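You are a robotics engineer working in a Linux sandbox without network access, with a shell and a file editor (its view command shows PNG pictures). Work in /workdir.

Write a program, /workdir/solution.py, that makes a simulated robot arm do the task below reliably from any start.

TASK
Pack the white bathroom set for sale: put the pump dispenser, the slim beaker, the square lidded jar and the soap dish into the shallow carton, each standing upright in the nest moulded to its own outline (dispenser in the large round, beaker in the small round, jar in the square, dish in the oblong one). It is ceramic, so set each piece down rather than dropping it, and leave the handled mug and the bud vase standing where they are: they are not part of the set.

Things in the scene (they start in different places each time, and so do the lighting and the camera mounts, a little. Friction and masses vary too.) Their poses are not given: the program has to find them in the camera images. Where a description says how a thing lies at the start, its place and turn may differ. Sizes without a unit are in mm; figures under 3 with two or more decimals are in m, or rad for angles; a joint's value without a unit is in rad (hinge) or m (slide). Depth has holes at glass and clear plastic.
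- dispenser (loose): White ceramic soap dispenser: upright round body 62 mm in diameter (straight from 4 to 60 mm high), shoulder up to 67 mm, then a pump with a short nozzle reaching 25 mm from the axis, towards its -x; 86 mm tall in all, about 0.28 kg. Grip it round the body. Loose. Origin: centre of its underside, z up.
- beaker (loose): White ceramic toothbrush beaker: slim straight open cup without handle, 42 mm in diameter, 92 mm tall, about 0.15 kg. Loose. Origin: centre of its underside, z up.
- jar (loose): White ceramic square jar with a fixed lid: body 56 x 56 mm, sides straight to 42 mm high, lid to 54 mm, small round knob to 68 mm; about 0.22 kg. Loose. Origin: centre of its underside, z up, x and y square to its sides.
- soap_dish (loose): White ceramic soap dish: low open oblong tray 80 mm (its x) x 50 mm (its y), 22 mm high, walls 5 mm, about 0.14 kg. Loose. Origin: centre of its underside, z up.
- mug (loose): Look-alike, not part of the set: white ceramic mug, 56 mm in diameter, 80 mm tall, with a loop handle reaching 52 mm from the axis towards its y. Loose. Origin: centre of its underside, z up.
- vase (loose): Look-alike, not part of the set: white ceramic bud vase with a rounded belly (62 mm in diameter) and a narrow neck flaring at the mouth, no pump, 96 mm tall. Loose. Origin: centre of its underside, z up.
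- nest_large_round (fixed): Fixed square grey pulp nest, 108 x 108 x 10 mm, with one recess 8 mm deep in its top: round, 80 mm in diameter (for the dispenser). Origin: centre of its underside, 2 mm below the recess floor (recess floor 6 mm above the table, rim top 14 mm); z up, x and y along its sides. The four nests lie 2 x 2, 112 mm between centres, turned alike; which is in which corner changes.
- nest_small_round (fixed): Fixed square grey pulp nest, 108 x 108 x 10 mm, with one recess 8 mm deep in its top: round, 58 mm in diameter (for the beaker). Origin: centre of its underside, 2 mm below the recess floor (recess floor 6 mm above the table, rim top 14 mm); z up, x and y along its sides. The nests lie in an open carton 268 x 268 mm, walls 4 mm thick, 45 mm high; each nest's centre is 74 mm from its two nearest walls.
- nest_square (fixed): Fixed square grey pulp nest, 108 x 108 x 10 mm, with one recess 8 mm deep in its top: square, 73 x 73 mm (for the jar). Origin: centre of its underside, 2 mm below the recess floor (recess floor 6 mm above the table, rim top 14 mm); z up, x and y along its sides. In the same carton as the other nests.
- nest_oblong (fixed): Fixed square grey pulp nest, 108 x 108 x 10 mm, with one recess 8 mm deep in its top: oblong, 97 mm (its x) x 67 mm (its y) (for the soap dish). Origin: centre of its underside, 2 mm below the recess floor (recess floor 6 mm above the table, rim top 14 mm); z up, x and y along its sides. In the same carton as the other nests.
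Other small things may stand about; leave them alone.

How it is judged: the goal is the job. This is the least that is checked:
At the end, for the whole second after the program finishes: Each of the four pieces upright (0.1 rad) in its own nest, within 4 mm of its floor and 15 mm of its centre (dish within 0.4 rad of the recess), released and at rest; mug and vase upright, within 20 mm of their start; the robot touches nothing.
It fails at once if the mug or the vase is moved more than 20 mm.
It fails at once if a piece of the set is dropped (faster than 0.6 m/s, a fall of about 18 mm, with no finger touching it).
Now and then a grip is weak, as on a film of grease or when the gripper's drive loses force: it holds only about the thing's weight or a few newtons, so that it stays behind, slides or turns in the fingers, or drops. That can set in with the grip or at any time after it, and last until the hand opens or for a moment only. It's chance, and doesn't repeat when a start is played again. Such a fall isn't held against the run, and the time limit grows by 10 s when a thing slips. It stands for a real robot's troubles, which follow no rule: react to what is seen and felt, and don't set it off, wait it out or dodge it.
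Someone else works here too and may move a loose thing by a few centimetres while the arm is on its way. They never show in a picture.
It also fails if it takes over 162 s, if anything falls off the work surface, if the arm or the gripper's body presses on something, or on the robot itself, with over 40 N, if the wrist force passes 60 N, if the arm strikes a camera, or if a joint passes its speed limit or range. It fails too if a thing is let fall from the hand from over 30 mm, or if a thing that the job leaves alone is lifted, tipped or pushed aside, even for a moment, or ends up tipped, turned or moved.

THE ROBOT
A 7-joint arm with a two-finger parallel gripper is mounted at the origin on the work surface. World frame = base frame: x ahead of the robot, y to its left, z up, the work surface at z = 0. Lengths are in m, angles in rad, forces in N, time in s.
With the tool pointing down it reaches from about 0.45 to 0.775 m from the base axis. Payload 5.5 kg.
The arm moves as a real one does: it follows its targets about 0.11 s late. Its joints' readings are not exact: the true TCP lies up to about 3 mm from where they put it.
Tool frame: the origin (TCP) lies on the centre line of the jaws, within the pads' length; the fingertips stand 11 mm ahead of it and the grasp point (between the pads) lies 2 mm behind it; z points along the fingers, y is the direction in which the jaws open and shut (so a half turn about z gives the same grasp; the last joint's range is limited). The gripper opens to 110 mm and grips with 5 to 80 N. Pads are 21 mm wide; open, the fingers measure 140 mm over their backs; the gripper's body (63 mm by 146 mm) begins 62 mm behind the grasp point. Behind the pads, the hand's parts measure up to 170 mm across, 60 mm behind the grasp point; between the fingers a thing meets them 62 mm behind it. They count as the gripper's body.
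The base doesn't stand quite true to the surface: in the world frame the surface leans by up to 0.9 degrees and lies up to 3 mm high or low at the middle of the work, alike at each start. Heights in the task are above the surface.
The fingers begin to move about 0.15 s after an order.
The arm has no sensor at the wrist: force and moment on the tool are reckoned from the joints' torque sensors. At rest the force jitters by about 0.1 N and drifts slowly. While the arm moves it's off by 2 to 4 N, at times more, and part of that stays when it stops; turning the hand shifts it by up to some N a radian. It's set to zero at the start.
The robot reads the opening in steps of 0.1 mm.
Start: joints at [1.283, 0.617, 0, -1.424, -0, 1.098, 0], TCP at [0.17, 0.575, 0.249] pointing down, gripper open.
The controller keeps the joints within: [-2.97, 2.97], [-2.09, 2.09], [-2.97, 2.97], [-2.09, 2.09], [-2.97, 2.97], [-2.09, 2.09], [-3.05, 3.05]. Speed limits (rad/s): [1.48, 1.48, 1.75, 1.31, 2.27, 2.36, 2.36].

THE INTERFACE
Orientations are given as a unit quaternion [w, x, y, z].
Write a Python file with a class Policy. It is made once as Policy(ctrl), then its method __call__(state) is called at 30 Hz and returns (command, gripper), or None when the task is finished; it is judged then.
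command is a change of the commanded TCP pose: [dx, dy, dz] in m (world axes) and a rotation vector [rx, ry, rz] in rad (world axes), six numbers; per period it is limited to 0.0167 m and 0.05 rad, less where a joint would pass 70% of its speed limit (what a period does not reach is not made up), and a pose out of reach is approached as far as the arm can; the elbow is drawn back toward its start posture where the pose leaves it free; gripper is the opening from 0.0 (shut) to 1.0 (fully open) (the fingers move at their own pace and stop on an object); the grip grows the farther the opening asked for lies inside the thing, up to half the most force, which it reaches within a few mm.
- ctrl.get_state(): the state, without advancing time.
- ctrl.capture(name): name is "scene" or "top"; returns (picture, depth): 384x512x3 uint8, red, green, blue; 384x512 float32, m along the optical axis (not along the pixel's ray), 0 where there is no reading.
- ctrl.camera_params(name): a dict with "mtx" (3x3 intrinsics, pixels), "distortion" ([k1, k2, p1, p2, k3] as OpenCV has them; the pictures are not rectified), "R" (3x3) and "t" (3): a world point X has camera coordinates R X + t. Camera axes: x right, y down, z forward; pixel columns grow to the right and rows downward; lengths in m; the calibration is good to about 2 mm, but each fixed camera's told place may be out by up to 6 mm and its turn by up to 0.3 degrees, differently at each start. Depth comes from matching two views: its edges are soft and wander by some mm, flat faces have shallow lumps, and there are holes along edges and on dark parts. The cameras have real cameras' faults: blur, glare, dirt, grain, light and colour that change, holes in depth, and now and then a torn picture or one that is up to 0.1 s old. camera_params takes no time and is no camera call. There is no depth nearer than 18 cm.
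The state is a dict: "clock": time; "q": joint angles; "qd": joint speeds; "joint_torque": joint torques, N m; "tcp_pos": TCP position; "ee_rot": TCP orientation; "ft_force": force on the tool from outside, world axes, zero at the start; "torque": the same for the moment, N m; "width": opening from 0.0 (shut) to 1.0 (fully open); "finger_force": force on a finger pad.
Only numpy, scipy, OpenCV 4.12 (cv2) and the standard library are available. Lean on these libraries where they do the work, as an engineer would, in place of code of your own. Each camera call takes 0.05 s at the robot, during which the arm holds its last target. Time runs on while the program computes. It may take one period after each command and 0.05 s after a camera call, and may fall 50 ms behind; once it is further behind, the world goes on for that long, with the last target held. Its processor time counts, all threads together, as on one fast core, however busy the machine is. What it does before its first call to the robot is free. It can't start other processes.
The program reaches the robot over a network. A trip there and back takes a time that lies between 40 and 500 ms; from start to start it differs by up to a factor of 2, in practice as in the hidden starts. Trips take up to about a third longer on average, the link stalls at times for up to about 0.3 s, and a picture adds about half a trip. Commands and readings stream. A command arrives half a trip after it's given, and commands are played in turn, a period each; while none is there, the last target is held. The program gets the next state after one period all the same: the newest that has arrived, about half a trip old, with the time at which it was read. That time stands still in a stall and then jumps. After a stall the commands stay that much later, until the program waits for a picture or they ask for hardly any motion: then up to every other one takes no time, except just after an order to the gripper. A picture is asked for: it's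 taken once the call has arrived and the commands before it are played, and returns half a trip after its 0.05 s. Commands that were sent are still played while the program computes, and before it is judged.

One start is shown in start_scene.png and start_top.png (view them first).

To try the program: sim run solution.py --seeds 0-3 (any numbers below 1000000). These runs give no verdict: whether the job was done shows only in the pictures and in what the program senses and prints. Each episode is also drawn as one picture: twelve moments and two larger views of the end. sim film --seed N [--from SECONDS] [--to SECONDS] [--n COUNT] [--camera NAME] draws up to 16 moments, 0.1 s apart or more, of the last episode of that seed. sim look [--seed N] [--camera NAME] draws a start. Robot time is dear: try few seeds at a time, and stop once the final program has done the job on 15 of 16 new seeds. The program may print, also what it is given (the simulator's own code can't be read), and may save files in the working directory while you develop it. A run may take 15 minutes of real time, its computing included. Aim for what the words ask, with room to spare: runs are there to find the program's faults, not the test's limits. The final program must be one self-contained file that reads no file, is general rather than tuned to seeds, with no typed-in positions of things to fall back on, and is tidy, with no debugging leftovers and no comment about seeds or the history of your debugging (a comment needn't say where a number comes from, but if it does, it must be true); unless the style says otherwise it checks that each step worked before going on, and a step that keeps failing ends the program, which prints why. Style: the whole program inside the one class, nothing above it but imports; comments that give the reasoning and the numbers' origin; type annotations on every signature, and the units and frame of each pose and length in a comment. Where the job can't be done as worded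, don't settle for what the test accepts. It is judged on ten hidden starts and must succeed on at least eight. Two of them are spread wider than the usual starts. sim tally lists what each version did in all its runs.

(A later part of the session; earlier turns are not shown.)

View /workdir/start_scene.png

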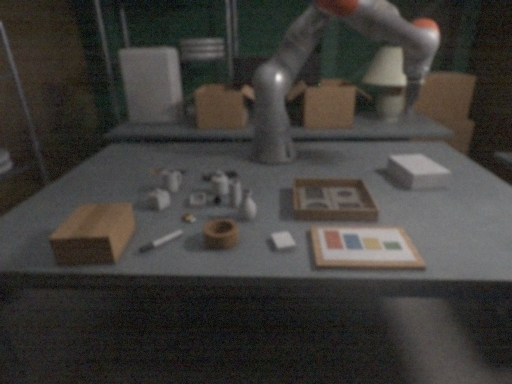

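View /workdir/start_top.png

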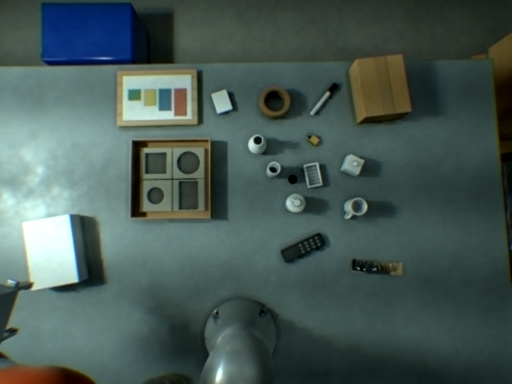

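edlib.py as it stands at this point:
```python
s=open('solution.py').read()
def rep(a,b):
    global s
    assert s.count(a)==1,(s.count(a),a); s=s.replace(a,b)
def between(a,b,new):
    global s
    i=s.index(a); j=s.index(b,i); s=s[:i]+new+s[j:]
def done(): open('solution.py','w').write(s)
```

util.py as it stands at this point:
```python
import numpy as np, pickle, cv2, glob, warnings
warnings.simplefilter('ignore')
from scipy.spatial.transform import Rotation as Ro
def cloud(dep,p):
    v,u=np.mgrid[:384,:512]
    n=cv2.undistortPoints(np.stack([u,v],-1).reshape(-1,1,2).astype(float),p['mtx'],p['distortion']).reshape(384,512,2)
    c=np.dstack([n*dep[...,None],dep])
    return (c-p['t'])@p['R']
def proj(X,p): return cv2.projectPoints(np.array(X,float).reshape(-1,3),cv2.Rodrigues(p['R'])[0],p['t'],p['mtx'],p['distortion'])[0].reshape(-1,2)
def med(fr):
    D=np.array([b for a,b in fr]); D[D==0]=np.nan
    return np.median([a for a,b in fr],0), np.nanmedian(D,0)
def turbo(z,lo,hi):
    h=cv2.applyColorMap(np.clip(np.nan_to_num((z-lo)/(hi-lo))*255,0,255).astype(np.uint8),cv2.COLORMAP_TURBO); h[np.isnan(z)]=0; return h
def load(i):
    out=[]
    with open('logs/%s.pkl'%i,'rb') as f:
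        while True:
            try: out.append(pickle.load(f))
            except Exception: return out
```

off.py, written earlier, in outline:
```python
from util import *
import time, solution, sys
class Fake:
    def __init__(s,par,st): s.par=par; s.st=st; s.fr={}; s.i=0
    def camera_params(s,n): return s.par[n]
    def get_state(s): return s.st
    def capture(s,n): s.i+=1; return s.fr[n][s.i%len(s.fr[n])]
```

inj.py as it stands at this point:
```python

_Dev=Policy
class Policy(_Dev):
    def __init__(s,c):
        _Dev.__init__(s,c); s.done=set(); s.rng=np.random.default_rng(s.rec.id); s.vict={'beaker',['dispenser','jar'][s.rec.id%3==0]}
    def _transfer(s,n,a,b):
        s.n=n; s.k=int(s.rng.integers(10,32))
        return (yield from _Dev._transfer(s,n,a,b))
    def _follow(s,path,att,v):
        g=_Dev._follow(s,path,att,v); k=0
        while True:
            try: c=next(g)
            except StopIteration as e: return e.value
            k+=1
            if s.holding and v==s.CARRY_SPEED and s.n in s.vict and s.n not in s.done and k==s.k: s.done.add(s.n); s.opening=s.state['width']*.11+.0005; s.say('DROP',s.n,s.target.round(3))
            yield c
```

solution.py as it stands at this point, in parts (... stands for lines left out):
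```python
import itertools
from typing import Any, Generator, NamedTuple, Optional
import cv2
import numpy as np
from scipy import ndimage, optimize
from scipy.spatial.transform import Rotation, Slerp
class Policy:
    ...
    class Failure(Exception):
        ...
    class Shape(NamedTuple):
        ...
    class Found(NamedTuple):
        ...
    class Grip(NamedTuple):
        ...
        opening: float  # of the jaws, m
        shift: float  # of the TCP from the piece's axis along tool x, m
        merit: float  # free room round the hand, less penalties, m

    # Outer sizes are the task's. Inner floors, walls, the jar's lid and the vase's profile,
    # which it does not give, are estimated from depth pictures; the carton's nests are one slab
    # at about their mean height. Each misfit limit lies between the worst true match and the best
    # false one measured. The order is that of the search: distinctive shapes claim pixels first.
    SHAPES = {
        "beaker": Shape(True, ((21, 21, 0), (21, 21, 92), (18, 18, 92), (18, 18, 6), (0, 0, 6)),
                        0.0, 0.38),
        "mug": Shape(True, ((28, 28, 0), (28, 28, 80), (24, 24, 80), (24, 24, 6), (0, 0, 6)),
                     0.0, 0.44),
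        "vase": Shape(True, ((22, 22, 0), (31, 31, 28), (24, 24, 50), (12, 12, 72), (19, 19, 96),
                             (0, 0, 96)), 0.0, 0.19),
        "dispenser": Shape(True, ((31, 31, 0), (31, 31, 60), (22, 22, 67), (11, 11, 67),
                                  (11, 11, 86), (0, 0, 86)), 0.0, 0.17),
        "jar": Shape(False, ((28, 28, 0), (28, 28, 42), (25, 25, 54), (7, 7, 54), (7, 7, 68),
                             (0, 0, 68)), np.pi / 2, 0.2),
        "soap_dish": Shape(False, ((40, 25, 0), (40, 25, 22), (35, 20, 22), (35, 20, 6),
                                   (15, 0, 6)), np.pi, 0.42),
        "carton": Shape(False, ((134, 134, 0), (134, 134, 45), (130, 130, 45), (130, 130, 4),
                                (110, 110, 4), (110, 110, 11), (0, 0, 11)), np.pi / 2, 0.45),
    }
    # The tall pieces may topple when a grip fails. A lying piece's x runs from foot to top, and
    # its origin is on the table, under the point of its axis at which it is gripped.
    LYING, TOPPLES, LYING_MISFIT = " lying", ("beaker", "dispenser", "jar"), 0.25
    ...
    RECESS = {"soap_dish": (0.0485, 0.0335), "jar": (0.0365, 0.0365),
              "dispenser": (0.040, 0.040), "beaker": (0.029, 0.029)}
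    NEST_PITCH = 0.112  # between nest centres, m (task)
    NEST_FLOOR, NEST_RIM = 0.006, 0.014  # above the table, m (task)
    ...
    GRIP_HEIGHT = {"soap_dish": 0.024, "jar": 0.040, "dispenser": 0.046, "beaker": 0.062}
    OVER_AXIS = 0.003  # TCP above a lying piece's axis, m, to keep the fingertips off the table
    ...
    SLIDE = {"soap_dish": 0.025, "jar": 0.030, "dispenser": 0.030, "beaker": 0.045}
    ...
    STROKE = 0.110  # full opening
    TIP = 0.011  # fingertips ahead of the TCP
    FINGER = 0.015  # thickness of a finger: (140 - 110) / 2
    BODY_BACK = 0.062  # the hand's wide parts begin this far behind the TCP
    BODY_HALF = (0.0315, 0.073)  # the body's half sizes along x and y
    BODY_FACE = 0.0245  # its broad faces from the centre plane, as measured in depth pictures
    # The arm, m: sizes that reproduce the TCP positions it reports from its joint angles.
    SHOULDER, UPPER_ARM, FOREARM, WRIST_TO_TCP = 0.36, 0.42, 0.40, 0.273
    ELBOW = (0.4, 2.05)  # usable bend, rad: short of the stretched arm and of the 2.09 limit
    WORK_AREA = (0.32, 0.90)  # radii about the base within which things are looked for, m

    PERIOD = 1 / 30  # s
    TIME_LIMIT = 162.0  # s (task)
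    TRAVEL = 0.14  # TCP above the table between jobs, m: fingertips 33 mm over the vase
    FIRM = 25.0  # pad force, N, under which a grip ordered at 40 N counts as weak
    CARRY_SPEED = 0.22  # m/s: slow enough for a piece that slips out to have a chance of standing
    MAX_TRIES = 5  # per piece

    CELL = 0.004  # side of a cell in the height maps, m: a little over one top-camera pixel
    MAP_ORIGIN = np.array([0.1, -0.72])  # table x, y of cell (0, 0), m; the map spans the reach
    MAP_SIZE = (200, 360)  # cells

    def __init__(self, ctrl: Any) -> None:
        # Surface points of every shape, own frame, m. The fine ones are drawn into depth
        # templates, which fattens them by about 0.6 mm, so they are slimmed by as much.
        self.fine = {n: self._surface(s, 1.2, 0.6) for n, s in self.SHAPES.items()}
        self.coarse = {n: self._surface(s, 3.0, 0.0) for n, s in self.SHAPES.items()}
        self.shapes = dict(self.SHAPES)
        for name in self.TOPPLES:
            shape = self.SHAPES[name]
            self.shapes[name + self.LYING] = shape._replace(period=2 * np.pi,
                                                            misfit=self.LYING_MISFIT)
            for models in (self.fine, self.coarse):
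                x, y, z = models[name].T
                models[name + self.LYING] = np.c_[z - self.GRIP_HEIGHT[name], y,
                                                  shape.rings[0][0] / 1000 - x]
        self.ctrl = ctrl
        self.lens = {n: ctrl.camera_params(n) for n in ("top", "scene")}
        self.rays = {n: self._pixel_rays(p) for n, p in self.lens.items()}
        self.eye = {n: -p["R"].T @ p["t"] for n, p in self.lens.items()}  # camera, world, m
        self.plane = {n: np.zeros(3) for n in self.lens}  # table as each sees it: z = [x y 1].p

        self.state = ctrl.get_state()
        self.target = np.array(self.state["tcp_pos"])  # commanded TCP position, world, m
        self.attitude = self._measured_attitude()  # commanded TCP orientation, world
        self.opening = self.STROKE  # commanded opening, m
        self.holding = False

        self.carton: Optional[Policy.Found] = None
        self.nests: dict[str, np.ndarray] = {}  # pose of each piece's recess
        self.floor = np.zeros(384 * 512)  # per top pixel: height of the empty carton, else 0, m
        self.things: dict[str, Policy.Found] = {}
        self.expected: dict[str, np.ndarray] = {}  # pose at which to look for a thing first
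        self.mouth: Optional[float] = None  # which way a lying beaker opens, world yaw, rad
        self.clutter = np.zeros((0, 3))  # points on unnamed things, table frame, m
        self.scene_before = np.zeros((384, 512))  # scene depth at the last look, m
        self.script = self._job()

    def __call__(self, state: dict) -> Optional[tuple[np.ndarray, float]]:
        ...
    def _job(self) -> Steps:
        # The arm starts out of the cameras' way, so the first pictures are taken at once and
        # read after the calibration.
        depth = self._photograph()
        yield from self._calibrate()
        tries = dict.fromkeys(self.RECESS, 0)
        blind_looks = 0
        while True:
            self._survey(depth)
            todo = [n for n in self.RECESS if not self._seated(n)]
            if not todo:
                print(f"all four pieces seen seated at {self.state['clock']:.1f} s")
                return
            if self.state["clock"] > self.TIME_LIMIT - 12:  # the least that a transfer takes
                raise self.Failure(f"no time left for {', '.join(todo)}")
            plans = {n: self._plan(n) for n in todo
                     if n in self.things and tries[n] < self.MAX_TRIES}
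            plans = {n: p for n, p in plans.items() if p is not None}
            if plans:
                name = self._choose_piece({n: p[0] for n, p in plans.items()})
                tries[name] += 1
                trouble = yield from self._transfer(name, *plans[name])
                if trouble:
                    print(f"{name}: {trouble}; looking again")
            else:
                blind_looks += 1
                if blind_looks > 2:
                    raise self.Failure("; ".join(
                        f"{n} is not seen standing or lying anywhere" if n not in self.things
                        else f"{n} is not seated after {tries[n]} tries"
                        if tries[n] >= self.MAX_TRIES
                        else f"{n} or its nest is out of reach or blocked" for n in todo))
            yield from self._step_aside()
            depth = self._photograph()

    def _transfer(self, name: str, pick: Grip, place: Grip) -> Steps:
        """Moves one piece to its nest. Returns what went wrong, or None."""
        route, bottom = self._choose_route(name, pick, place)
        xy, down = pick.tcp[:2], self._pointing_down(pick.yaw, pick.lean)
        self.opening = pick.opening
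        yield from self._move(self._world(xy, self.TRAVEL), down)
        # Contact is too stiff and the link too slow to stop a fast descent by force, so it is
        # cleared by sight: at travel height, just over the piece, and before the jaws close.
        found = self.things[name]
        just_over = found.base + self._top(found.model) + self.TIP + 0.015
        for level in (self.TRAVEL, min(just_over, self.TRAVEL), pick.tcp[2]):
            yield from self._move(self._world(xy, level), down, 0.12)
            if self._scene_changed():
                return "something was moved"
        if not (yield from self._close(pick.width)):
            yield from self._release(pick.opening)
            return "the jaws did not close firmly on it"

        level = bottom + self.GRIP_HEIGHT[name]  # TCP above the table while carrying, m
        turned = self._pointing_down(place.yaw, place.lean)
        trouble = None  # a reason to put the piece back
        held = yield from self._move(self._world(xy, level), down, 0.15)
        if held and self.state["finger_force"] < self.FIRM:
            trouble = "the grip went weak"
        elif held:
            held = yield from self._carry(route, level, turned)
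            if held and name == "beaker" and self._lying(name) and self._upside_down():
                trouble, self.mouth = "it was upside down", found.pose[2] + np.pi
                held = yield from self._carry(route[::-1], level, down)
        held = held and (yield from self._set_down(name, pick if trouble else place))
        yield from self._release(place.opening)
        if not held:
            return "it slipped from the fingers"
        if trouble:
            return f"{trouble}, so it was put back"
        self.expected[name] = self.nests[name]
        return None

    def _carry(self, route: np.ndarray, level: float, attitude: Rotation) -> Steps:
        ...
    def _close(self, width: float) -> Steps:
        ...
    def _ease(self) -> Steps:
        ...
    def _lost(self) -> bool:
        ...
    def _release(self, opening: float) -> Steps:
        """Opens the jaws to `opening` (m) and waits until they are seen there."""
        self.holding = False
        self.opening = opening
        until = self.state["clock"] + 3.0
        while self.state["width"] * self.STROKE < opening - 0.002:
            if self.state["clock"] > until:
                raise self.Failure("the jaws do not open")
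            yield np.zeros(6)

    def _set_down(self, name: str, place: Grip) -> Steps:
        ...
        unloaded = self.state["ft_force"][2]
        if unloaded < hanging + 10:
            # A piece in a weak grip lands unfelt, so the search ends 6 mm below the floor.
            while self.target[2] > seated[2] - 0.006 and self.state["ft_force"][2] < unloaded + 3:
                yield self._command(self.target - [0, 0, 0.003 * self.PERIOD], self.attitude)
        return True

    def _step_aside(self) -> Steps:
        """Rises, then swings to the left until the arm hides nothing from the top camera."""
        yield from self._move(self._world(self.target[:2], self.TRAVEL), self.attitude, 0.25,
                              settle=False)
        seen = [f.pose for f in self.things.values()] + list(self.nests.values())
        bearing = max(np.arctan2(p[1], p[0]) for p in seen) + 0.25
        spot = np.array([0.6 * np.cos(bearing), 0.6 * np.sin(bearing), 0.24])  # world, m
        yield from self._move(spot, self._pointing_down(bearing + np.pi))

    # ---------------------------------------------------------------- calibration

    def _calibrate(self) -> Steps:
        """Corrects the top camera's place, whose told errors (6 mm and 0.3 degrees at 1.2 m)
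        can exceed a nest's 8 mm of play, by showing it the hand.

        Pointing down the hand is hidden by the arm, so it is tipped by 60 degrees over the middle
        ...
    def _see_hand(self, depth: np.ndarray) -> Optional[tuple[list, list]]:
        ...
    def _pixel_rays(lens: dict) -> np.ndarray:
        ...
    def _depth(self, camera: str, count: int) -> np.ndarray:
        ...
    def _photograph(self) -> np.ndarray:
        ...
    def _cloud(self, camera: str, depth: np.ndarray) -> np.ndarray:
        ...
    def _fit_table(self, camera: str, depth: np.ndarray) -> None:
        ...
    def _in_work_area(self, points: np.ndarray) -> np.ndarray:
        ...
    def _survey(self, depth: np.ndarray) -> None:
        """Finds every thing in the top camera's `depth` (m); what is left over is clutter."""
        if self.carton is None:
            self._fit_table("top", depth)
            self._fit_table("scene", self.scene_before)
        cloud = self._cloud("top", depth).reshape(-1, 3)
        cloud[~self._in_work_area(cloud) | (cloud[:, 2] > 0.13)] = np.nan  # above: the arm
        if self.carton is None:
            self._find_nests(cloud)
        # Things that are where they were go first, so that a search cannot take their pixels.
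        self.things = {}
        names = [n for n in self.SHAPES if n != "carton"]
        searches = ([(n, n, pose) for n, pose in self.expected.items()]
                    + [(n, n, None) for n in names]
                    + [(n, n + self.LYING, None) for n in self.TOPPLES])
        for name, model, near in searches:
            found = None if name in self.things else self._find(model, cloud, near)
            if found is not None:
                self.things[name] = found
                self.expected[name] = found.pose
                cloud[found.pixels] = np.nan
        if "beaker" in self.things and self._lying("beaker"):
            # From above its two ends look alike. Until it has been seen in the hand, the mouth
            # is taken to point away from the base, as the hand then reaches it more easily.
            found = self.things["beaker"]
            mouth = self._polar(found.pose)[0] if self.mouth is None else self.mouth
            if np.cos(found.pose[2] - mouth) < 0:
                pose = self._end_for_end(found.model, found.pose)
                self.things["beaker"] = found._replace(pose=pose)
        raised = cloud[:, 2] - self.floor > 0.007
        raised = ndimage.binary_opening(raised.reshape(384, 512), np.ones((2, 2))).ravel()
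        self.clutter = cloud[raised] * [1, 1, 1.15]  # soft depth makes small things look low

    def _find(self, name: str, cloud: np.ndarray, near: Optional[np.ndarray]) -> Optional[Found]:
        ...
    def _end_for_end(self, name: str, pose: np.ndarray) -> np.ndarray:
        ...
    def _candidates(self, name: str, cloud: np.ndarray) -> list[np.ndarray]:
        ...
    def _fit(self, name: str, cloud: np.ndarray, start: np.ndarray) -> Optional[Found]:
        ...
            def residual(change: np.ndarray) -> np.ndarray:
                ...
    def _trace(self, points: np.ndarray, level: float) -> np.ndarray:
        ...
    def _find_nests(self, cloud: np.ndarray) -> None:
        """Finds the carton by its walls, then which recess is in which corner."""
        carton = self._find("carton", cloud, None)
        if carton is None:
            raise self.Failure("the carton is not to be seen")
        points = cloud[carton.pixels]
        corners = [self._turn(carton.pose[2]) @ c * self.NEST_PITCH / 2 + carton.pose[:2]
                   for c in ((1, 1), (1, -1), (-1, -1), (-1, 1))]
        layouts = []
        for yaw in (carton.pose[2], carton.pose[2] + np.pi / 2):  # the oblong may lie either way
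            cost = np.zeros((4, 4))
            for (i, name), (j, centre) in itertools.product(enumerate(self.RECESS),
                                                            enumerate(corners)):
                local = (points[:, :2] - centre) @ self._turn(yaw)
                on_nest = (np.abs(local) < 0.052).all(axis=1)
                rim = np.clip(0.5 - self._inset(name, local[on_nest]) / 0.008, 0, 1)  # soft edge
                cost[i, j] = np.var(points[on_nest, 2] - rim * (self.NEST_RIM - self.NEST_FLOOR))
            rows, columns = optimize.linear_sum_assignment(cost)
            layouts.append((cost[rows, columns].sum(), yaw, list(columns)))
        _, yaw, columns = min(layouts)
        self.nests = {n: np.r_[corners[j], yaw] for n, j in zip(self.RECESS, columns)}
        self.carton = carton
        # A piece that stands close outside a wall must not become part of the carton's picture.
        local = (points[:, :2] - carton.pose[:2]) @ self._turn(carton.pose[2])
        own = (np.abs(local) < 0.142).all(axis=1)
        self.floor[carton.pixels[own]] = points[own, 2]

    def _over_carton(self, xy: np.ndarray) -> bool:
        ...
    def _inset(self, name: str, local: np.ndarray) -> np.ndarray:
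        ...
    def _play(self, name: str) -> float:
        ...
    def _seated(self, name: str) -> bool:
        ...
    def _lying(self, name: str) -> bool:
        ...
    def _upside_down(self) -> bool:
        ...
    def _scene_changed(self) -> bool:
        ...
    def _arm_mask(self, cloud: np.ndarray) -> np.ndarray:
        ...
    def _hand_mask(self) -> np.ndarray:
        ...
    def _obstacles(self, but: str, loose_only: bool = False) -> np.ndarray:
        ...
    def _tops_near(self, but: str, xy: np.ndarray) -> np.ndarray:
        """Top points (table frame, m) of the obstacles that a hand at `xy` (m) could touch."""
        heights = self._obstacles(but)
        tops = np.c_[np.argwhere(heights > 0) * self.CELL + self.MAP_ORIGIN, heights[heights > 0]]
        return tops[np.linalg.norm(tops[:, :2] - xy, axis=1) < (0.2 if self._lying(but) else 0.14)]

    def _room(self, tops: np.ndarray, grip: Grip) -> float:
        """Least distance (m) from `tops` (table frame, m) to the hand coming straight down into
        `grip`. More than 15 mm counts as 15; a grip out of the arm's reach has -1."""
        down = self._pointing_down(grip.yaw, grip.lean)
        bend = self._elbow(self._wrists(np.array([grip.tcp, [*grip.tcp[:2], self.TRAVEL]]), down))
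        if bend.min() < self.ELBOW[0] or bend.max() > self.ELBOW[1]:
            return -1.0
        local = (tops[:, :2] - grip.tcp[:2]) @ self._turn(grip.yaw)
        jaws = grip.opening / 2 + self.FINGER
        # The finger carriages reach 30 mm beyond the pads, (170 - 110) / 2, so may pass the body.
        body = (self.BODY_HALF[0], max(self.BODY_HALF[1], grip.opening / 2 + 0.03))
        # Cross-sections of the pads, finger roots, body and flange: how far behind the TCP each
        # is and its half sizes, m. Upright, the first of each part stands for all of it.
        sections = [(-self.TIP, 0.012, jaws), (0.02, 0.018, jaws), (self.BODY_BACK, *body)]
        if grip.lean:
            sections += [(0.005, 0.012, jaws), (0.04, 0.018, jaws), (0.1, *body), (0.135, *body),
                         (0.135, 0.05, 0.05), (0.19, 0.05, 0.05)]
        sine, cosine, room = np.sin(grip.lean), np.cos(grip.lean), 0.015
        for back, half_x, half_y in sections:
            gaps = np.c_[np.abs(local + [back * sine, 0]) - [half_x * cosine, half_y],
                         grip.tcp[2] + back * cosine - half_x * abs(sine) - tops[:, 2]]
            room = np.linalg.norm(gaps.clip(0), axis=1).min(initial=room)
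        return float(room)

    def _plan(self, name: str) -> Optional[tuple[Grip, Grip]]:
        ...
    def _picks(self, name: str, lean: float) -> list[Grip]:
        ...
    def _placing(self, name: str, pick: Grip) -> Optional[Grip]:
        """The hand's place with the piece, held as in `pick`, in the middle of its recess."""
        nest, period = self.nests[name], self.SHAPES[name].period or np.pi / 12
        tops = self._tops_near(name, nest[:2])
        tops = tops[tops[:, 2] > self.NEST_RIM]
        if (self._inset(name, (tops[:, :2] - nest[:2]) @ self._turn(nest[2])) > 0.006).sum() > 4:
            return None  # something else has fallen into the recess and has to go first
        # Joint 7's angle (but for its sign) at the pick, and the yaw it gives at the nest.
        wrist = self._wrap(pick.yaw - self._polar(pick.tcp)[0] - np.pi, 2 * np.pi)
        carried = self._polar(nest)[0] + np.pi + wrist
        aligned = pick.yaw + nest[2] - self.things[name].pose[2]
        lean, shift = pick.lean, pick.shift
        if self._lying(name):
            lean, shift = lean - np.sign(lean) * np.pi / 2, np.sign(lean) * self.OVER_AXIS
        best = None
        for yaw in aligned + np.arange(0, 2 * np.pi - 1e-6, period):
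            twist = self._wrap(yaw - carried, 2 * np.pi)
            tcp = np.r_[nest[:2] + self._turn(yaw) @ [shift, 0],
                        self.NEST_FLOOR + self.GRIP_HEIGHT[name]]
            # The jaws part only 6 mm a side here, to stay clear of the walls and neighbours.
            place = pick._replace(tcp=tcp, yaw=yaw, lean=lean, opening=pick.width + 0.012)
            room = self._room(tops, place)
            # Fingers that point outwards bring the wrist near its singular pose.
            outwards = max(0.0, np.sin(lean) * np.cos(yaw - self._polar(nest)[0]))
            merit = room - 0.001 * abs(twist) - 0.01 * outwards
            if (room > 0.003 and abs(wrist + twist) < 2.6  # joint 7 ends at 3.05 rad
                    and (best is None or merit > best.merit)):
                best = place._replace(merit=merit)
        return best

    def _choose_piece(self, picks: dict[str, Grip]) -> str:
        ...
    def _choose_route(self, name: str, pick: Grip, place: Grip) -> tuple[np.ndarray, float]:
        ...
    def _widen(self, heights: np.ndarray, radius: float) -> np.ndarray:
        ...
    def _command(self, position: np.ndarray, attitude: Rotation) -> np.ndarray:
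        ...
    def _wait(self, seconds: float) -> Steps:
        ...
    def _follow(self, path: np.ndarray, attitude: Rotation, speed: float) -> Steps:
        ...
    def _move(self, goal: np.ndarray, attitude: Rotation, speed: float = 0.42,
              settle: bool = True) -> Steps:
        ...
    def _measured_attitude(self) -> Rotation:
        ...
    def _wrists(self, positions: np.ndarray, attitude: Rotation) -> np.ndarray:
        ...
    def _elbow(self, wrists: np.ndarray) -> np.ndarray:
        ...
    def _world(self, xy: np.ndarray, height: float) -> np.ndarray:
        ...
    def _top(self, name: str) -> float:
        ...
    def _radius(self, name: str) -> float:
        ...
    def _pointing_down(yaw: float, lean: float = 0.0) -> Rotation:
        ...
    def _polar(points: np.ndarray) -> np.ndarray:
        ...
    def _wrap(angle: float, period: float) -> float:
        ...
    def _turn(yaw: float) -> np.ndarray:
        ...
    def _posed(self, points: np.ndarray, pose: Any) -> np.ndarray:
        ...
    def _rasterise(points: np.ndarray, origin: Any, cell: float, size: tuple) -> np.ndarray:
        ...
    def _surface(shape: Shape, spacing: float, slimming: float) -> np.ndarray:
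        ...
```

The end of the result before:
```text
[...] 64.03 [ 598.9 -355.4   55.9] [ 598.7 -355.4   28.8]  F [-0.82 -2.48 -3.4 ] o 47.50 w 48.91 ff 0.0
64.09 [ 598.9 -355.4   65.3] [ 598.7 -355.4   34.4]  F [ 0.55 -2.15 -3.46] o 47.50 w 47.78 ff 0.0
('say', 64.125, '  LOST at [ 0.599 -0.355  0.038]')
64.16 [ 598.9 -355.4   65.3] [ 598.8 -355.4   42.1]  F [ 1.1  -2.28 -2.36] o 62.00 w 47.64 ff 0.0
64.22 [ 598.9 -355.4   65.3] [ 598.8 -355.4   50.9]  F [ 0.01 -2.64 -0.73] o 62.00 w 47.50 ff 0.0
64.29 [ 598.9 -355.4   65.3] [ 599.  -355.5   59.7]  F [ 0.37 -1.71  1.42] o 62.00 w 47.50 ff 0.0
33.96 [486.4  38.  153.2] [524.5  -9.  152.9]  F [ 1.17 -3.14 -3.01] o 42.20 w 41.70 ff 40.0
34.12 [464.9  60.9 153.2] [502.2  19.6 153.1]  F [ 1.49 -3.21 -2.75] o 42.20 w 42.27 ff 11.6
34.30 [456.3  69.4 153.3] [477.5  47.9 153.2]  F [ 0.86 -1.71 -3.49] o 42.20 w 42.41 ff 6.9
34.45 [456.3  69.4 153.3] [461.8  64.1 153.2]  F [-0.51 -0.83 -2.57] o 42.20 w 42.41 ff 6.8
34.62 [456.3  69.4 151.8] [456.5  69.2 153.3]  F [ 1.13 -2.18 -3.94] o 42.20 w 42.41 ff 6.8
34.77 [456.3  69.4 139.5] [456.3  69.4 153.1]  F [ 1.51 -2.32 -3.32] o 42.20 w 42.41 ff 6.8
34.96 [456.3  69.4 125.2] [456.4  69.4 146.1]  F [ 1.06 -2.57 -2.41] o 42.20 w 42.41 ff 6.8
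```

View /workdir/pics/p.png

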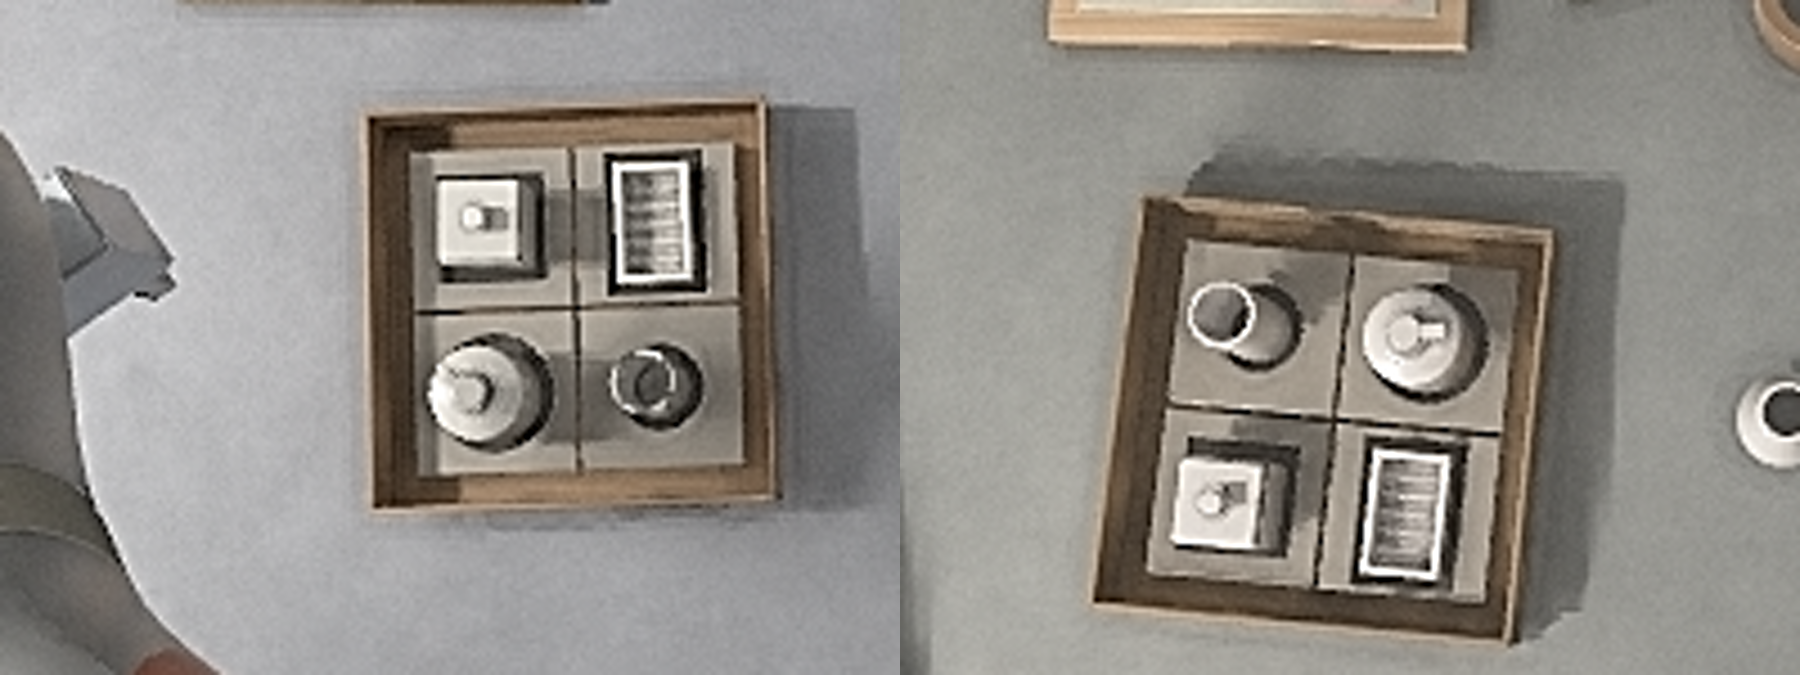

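```bash
cd /workdir; python3 - <<'E'
from edlib import *
between('    # false one measured. The order','        "soap_dish": Shape','''    # false one measured. The order is that of the search: the solid shapes, which match best,
    # claim their pixels before the thin-walled ones are looked for.
    SHAPES = {
        "vase": Shape(True, ((22, 22, 0), (31, 31, 28), (24, 24, 50), (12, 12, 72), (19, 19, 96),
                             (0, 0, 96)), 0.0, 0.2),
        "dispenser": Shape(True, ((31, 31, 0), (31, 31, 60), (22, 22, 67), (11, 11, 67),
                                  (11, 11, 86), (0, 0, 86)), 0.0, 0.18),
        "jar": Shape(False, ((28, 28, 0), (28, 28, 42), (25, 25, 54), (7, 7, 54), (7, 7, 68),
                             (0, 0, 68)), np.pi / 2, 0.2),
        "mug": Shape(True, ((28, 28, 0), (28, 28, 80), (24, 24, 80), (24, 24, 6), (0, 0, 6)),
                     0.0, 0.5),
        "beaker": Shape(True, ((21, 21, 0), (21, 21, 92), (18, 18, 92), (18, 18, 6), (0, 0, 6)),
                        0.0, 0.47),
''')
rep('''if self.state["clock"] > self.TIME_LIMIT - 12:''','''if self.state["clock"] > self.deadline - 12:''')
rep('''        self.holding = False

''','''        self.holding = False
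        self.deadline = self.TIME_LIMIT  # robot clock, s

''')
rep('''        if not held:
            return "it slipped''','''        if not held:
            self.deadline += self.SLIP_ALLOWANCE
            return "it slipped''')
rep("    TIME_LIMIT = 162.0  # s (task)","    TIME_LIMIT, SLIP_ALLOWANCE = 162.0, 10.0  # s (task)")
done()
E
sed -i 's/+.0005; s.say/+.002; s.say/' inj.py; cat solution.py devtail.py inj.py > devi.py; sim run devi.py --seeds 3-6 | grep -v -e printed -e ' grip w'
```

```text
seed 3: ran (100.48 s, 1.57 s of it while the program computed)
  peaks (forces smoothed over 0.04 s; joint_speed as a share of its limit): {'wrist_N': 24.12, 'joint_speed': 0.66}; upsets: ['dispenser was moved 25 mm at 7.5 s']
    log 709903
       5.5 calib [-0.2 -2.7  1.5]
       5.5 look 
       5.5 go jar merit 16.2/14.4 lean 0.00 open 80 shift 0 [ 0.476 -0.119  0.04 ]
       8.4 CHANGED at z 0.140
    jar: something was moved; looking again
      10.6 look  MOVED dispenser [-12.9  20.6] mis 0.07
      10.6 go jar merit 16.2/14.4 lean 0.00 open 80 shift 0 [ 0.477 -0.119  0.04 ]
      23.3  set jar dz 1.0 dF 7.6 Ff 13.0 took 3.0 True
      25.7 look  [jar off [ 1.7 -1.6] yaw -0.07 play 5.0 base 4.9 mis 0.10]
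      25.7 go beaker merit 16.5/14.9 lean 0.00 open 66 shift 0 [ 0.626 -0.135  0.062]
      33.9 DROP beaker [0.51  0.01  0.153]
      34.2   LOST at [0.501 0.021 0.153]
    beaker: it slipped from the fingers; looking again
      36.1 look  [beaker off [ 41.6 -36.5] yaw 0.00 play -47.3 base 16.7 mis 0.20]
      36.1 go beaker merit 16.5/15.0 lean 0.00 open 66 shift 0 [0.498 0.033 0.079]
      46.6  set beaker dz 2.1 dF 4.5 Ff 18.2 took 3.0 True
      48.7 look  [beaker off [0.2 0.5] yaw 0.00 play 7.5 base 10.7 mis 0.33]
      48.7 go dispenser merit 16.5/14.9 lean 0.00 open 86 shift 0 [ 0.498 -0.279  0.046]
      57.2 DROP dispenser [ 0.567 -0.153  0.144]
      57.5   LOST at [ 0.57  -0.141  0.144]
    dispenser: it slipped from the fingers; looking again
      59.9 look  LYING dispenser [ 0.571 -0.16   4.618] base -0.0 mis 0.09
      59.9 go dispenser merit 15.8/14.7 lean 0.79 open 86 shift 0 [ 0.571 -0.16   0.034]
      76.2  set dispenser dz -0.8 dF 4.4 Ff 17.7 took 4.6 True
      79.8 look  [dispenser off [ 2.  -4.4] yaw 0.00 play 4.2 base 7.8 mis 0.08]
      79.8 go soap_dish merit 16.0/14.0 lean 0.00 open 74 shift 0 [ 0.599 -0.355  0.024]
      95.5  set soap_dish dz 1.2 dF 4.7 Ff 16.9 took 4.4 True
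      97.9 look  [soap_dish off [-0.6 -0.6] yaw 0.06 play 5.6 base 6.3 mis 0.27]
    all four pieces seen seated at 97.9 s
seed 4: ran (117.92 s, 2.44 s of it while the program computed)
  peaks (forces smoothed over 0.04 s; joint_speed as a share of its limit): {'wrist_N': 18.5, 'joint_speed': 0.7}
    log 537566
       5.6 calib [-1.8  2.9 -7.4]
       5.6 look 
       5.6 go soap_dish merit 16.4/14.6 lean 0.00 open 74 shift 0 [ 0.678 -0.161  0.024]
      19.9  set soap_dish dz -1.3 dF 5.1 Ff 16.6 took 3.7 True
      22.4 look  [soap_dish off [-0.6 -0.5] yaw -0.04 play 6.2 base 6.1 mis 0.28]
      22.4 go jar merit 16.2/14.8 lean 0.00 open 80 shift 0 [ 0.423 -0.219  0.04 ]
      38.1  set jar dz -1.5 dF 3.1 Ff 16.0 took 5.0 True
      40.4 look  [jar off [0.  1.1] yaw 0.07 play 5.6 base 8.0 mis 0.09]
      40.4 go dispenser merit 16.5/14.9 lean 0.00 open 86 shift 0 [ 0.593 -0.281  0.046]
      49.1 DROP dispenser [ 0.597 -0.121  0.118]
      49.5   LOST at [ 0.596 -0.111  0.118]
    dispenser: it slipped from the fingers; looking again
      52.2 look  LYING dispenser [ 0.562 -0.159  4.319] base -0.0 mis 0.10
      52.2 go dispenser merit 15.8/14.9 lean -0.79 open 86 shift 0 [ 0.562 -0.159  0.034]
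      66.3  set dispenser dz 2.9 dF 3.4 Ff 15.9 took 2.7 True
      69.0 look  [dispenser off [ 0.3 -2.6] yaw 0.00 play 6.4 base 6.0 mis 0.09]
      69.0 go beaker merit 16.5/14.9 lean 0.00 open 66 shift 0 [ 0.352 -0.409  0.062]
    beaker: the jaws did not close firmly on it; looking again
      80.5 look 
      80.5 go beaker merit 16.5/14.9 lean 0.00 open 66 shift 0 [ 0.351 -0.411  0.062]
      89.0 DROP beaker [ 0.378 -0.377  0.146]
      89.3   LOST at [ 0.382 -0.372  0.146]
    beaker: it slipped from the fingers; looking again
      92.6 look  LYING beaker [ 0.458 -0.272  7.169] base -0.0 mis 0.10
      92.6 go beaker merit 4.1/14.4 lean 0.79 open 54 shift 0 [ 0.458 -0.272  0.024]
     104.4   upside False 46 [-0.079 -0.06  -0.03 ]
     110.8  set beaker dz -1.2 dF 5.2 Ff 17.2 took 6.4 True
     115.3   RESYNC 2 [0.43  0.419 0.24 ]
     115.3 look  [beaker off [1.2 0. ] yaw 0.00 play 6.8 base 5.6 mis 0.18]
    all four pieces seen seated at 115.3 s
seed 5: ran (138.82 s, 1.93 s of it while the program computed)
  peaks (forces smoothed over 0.04 s; joint_speed as a share of its limit): {'wrist_N': 28.15, 'joint_speed': 0.65}
    log 642604
       5.6 calib [-0.4  0.7 -1.1]
       5.6 look 
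       5.6 go soap_dish merit 14.3/10.2 lean 0.00 open 104 shift 0 [ 0.542 -0.15   0.024]
      21.1  set soap_dish dz -0.7 dF 3.0 Ff 18.9 took 4.0 True
      24.9 look  [soap_dish off [ 2.3 -1. ] yaw 0.03 play 5.4 base 5.9 mis 0.30]
      24.9 go dispenser merit 16.4/14.9 lean 0.00 open 86 shift 0 [ 0.407 -0.231  0.046]
      33.4 DROP dispenser [ 0.44  -0.103  0.12 ]
      33.7   LOST at [ 0.443 -0.093  0.12 ]
    dispenser: it slipped from the fingers; looking again
      36.4 look  LYING dispenser [ 0.431 -0.15   4.433] base -0.0 mis 0.11
      36.4 go dispenser merit 10.4/14.8 lean 0.79 open 86 shift 0 [ 0.431 -0.15   0.034]
      53.0  set dispenser dz -1.9 dF 2.5 Ff 16.3 took 4.5 True
      56.5 look  [dispenser off [ 0.7 -5.9] yaw 0.00 play 3.1 base 6.0 mis 0.08]
      56.5 go jar merit 16.4/14.3 lean 0.00 open 80 shift 0 [ 0.466 -0.334  0.04 ]
      72.2  set jar dz -0.8 dF 7.4 Ff 15.3 took 4.1 True
      74.8 look  [jar off [ 1.9 -0.1] yaw 0.07 play 4.7 base 6.2 mis 0.08]
      74.8 go beaker merit 16.5/15.0 lean 0.00 open 66 shift 0 [ 0.552 -0.366  0.062]
      83.4 DROP beaker [ 0.507 -0.33   0.149]
      83.8   LOST at [ 0.498 -0.322  0.149]
    beaker: it slipped from the fingers; looking again
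      87.1 look  LYING beaker [ 0.425 -0.341  6.872] base -0.0 mis 0.10
      87.1 go beaker merit 4.7/14.6 lean 0.79 open 66 shift 0 [ 0.425 -0.341  0.024]
      99.8   upside True 48 [-0.     0.002  0.004]
     109.8  set beaker dz -0.6 dF 4.0 Ff 16.5 took 5.7 True
    beaker: it was upside down, so it was put back; looking again
     113.5 look  LYING beaker [ 0.398 -0.358  3.752] base -0.0 mis 0.10
     113.5 go beaker merit 15.8/15.0 lean -0.79 open 66 shift 0 [ 0.398 -0.358  0.024]
     126.6   upside False 45 [-0.057 -0.029 -0.004]
     133.4  set beaker dz -2.3 dF 5.9 Ff 17.8 took 6.8 True
     136.1 look  [beaker off [-1.1 -4.6] yaw 0.00 play 3.3 base 3.6 mis 0.17]
    all four pieces seen seated at 136.1 s
seed 6: ran (92.62 s, 2.8 s of it while the program computed)
  peaks (forces smoothed over 0.04 s; joint_speed as a share of its limit): {'wrist_N': 33.83, 'joint_speed': 0.56}
    log 772399
       5.8 calib [-1.1  1.1 -3.1]
       5.8 look 
       5.8 go beaker merit 16.5/14.9 lean 0.00 open 66 shift 0 [ 0.673 -0.059  0.062]
      13.6 DROP beaker [0.689 0.004 0.153]
      14.0   LOST at [0.69  0.014 0.153]
    beaker: it slipped from the fingers; looking again
      16.7 look  MOVED beaker [15.9 99.2] mis 0.13
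      16.7 go beaker merit 16.5/14.9 lean 0.00 open 66 shift 0 [0.689 0.04  0.062]
      31.3  set beaker dz 0.1 dF 4.1 Ff 16.7 took 4.7 True
      33.4 look  [beaker off [-2.2  0. ] yaw 0.00 play 5.8 base 5.5 mis 0.15]
      33.4 go dispenser merit 16.2/14.9 lean 0.00 open 86 shift 0 [ 0.464 -0.187  0.046]
      42.0 DROP dispenser [ 0.507 -0.194  0.135]
      42.4   LOST at [ 0.515 -0.191  0.135]
    dispenser: it slipped from the fingers; looking again
      45.3 look  MOVED vase [-2.2  9.8] mis 0.08 LYING dispenser [ 0.333 -0.197  1.992] base -0.0 mis 0.11
      45.3 go soap_dish merit 16.1/13.8 lean 0.00 open 74 shift 0 [ 0.541 -0.314  0.024]
      61.4  set soap_dish dz 0.8 dF 6.4 Ff 17.4 took 3.3 True
      63.8 look  LYING dispenser [ 0.334 -0.196  1.975] base 0.0 mis 0.10 [soap_dish off [-2.7 -0.8] yaw -0.01 play 5.6 base 5.9 mis 0.27]
      63.8 go jar merit 16.5/14.3 lean 0.00 open 80 shift 0 [ 0.502 -0.413  0.04 ]
      80.6  set jar dz 1.2 dF 4.5 Ff 12.1 took 3.4 True
      83.1 look  LYING dispenser [ 0.335 -0.196  1.976] base 0.0 mis 0.10 [jar off [-6.  -0.1] yaw -0.04 play 1.5 base 6.3 mis 0.09]
      86.3 look  LYING dispenser [ 0.334 -0.197  1.99 ] base 0.0 mis 0.11
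      89.5 look  LYING dispenser [ 0.335 -0.196  1.972] base -0.0 mis 0.10
    stopped at 89.5 s: dispenser or its nest is out of reach or blocked
seed 3 drawn, picture: /workdir/pics/film_58_3.png
seed 4 drawn, picture: /workdir/pics/film_58_4.png
seed 5 drawn, picture: /workdir/pics/film_58_5.png
seed 6 drawn, picture: /workdir/pics/film_58_6.png
4 run
```

```bash
cd /workdir; cat > lo.py <<'E'
from util import *
import re
for i in (709903,537566,642604):
    L=load(i); last=None; R=None
    for r in L:
        if r[0]=='st': last=r[1]
        if r[0]=='say' and r[2].startswith(' set'):
            z=Ro.from_quat(np.roll(last['ee_rot'],-1)).apply([0,0,1]); R=z if z[2]>-.9 else None; nm=r[2].split()[1]
        if r[0]=='survey' and R is not None:
            o=(r[1][nm][0]-r[2][nm])[:2]*1e3; d=R[:2]/np.linalg.norm(R[:2]); print(i,nm,d.round(2),'along fingers %.1f across %.1f'%(o@d,o[0]*d[1]-o[1]*d[0])); R=None
    q=np.array([r[1]['q'] for r in L if r[0]=='st']); print(abs(q).max(0).round(2))
E
python3 lo.py; sim film --seed 5 --from 94 --to 136 --n 16
```

```text
709903 dispenser [ 0.3  -0.95] along fingers 4.8 across -0.6
[1.28 1.19 0.58 1.95 1.12 1.53 2.45]
537566 dispenser [ 0.26 -0.97] along fingers 2.6 across 0.3
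537566 beaker [-0.71  0.71] along fingers -0.9 across 0.9
[1.28 1.16 0.58 1.9  1.12 1.59 2.44]
642604 dispenser [ 0.38 -0.92] along fingers 5.7 across 1.6
642604 beaker [-0.83 -0.56] along fingers 420.1 across -374.9
642604 beaker [ 0.13 -0.99] along fingers 4.4 across 1.7
[1.43 1.2  0.58 1.97 1.12 1.72 2.33]
picture: /workdir/pics/part_0_5.png
```

View /workdir/pics/part_0_5.png

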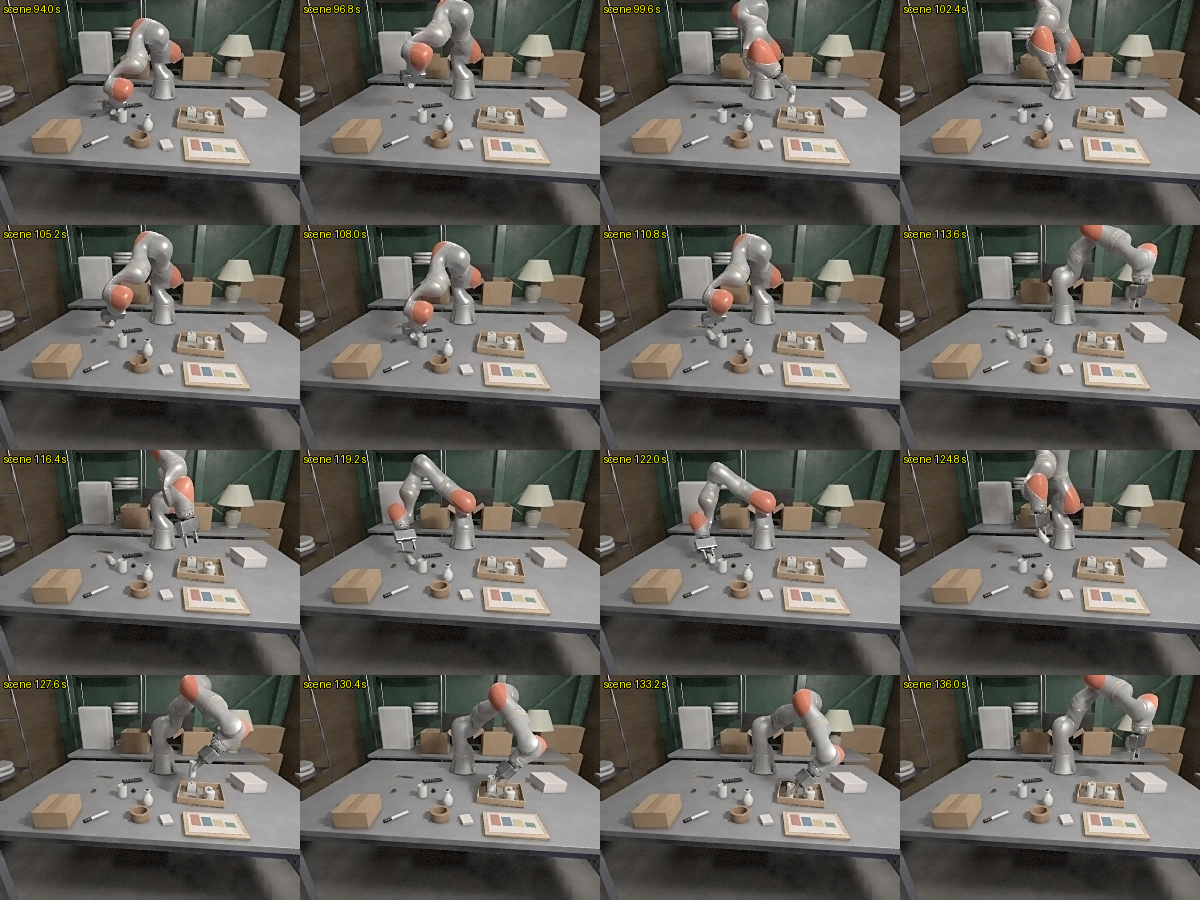

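```bash
cd /workdir; python3 - <<'E'
from edlib import *
rep("            lean, shift = lean - np.sign(lean) * np.pi / 2, np.sign(lean) * self.OVER_AXIS\n",
"""            # What was up now points back along the fingers. Righted pieces are measured to sit
            # some 2 mm farther out than the grip height alone would put them.
            lean, shift = lean - np.sign(lean) * np.pi / 2, np.sign(lean) * (self.OVER_AXIS + 0.002)
""")
rep("(0.135, 0.05, 0.05), (0.19, 0.05, 0.05)]","(0.135, 0.05, 0.05), (0.19, 0.05, 0.05), (self.WRIST_TO_TCP, 0.11, 0.09)]")
rep("finger roots, body and flange: how far behind the TCP each\n        # is and its half sizes, m.","finger roots, body, flange and wrist: how far behind the TCP\n        # each is and its half sizes, m (those the task omits are estimated from pictures).\n        #")
rep("(0.2 if self._lying(but) else 0.14)","(0.33 if self._lying(but) else 0.14)")
between("    def _step_aside(","    # ---------------------------------------------------------------- calibration",'''    def _step_aside(self) -> Steps:
        """Rises, then swings to the left until the arm hides nothing from the top camera."""
        above = np.maximum(self._world(self.target[:2], self.TRAVEL), self.target)
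        yield from self._move(above, self.attitude, 0.25, settle=False)
        seen = [f.pose for f in self.things.values()] + list(self.nests.values())
        # Seen from the top camera, the raised arm is displaced outwards, so 0.25 rad is enough.
        bearing = max((self._polar(p)[0] + 0.25 for p in seen), default=self.start_bearing)
        spot = np.array([0.6 * np.cos(bearing), 0.6 * np.sin(bearing), 0.24])  # world, m
        yield from self._move(spot, self._pointing_down(bearing + np.pi))

''')
rep('''        self.opening = self.STROKE  #''','''        self.start_bearing = self._polar(self.target)[0]  # about the base, rad
        self.opening = self.STROKE  #''')
rep('''        if carton is None:
            raise self.Failure("the carton is not to be seen")''','''        if carton is None:
            return''')
rep('''            self._find_nests(cloud)
''','''            self._find_nests(cloud)
        if self.carton is None:
            return
''')
between('''                blind_looks += 1''','''            yield from self._step_aside()''','''                vain_looks += 1
                if vain_looks == 3:
                    raise self.Failure("; ".join(self._hindrance(n, tries[n]) for n in todo))
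''')
rep("        blind_looks = 0\n","        vain_looks = 0\n")
rep('''                tries[name] += 1
''','''                tries[name] += 1
                vain_looks = 0
''')
rep('''                print(f"all four pieces seen seated at {self.state['clock']:.1f} s")''','''                gaps = ", ".join(f"{n} {1000 * self._play(n):.1f}" for n in self.RECESS)
                print(f"all seen seated at {self.state['clock']:.1f} s; mm to the recess: {gaps}")''')
rep('''    def _transfer(''','''    def _hindrance(self, name: str, tries: int) -> str:
        """Why nothing more can be done for a piece."""
        if self.carton is None:
            return f"no carton is seen for the {name}"
        if name not in self.things:
            return f"the {name} is not seen standing or lying anywhere"
        if tries >= self.MAX_TRIES:
            return f"the {name} is not seated after {tries} tries"
        return f"the {name} or its nest is out of reach or blocked"

    def _transfer(''')
rep("    MAX_TRIES = 5  # per piece","    MAX_TRIES = 6  # per piece")
done()
E
cat > mc.py <<'E'
from off import *
import itertools
Ps=[]; md={}
for f,c,shots in starts():
    P=solution.Policy(c); P._survey(P._photograph()); Ps.append(P); assert len(P.things)==6 and not any(P._lying(n) for n in P.things)
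    for a,b in itertools.combinations(P.things,2): md.setdefault((a[:4],b[:4]),[]).append(np.linalg.norm(P.things[a].pose[:2]-P.things[b].pose[:2]))
print({k:round(min(v)*1e3) for k,v in md.items()})
X=np.array([P._polar(f.pose) for P in Ps for f in P.things.values()]); print(X.min(0),X.max(0)); X=np.array([P._polar(p) for P in Ps for p in P.nests.values()]); print(X.min(0),X.max(0))
rng=np.random.default_rng(1); fails=0; leans=0; rooms=[]
for t in range(150):
    P=Ps[t%20]; P.clutter=np.zeros((0,3)); pos=[]; wide=t%2
    names=list(P.SHAPES)[:6]; P.things={}
    for n in names+['cap']:
        while True:
            b,r=(rng.uniform(-.95,.05),rng.uniform(.38,.81)) if wide else (rng.uniform(-.6,-.15),rng.uniform(.45,.68)); p=r*np.array([np.cos(b),np.sin(b)])
            if np.linalg.norm(p-P.carton.pose[:2])>.23 and all(np.linalg.norm(p-q)>(.062 if n=='cap' else .085 if 'soap_dish' in (n,m) else .078) for m,q in pos): break
        pos.append((n,p))
        if n=='cap': P.clutter=np.array([[p[0]+x,p[1]+y,.02] for x in np.arange(-.012,.013,.004) for y in np.arange(-.012,.013,.004)])
        else: P.things[n]=P.Found(n,np.r_[p,rng.uniform(0,6.28)],0.,.1,None)
    todo=list(P.RECESS)
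    while todo:
        pl={n:P._plan(n) for n in todo}; pl={n:p for n,p in pl.items() if p}
        if not pl: fails+=1; print('stuck',wide,todo,[np.hypot(*P.things[n].pose[:2]).round(3) for n in todo]); break
        n=P._choose_piece({k:v[0] for k,v in pl.items()}); P._choose_route(n,*pl[n]); leans+=pl[n][0].lean!=0
        rooms.append([P._room(P._tops_near(n,pl[n][0].tcp[:2]),pl[n][0]),pl[n][1].merit])
        P.things[n]=P.Found(n,P.nests[n],.006,.1,None); todo.remove(n)
print('fails',fails,'leans',leans,np.percentile(rooms,[0,1,5,20],axis=0)*1e3)
E
OMP_NUM_THREADS=1 python3 mc.py; awk 'length>100{print FILENAME":"FNR": "length}' solution.py; wc -l solution.py
```

```text
{('vase', 'disp'): 97, ('vase', 'jar'): 95, ('vase', 'mug'): 136, ('vase', 'beak'): 82, ('vase', 'soap'): 117, ('disp', 'jar'): 95, ('disp', 'mug'): 103, ('disp', 'beak'): 83, ('disp', 'soap'): 105, ('jar', 'mug'): 108, ('jar', 'beak'): 93, ('jar', 'soap'): 107, ('mug', 'beak'): 82, ('mug', 'soap'): 87, ('beak', 'soap'): 138}
[-0.957  0.414] [0.033 0.729]
[0.126 0.418] [0.825 0.704]
fails 0 leans 49 [[ 3.119  9.665]
 [ 9.14  10.345]
 [14.614 13.367]
 [15.    14.317]]
solution.py:631: 103
solution.py:978: 102
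980 solution.py
```

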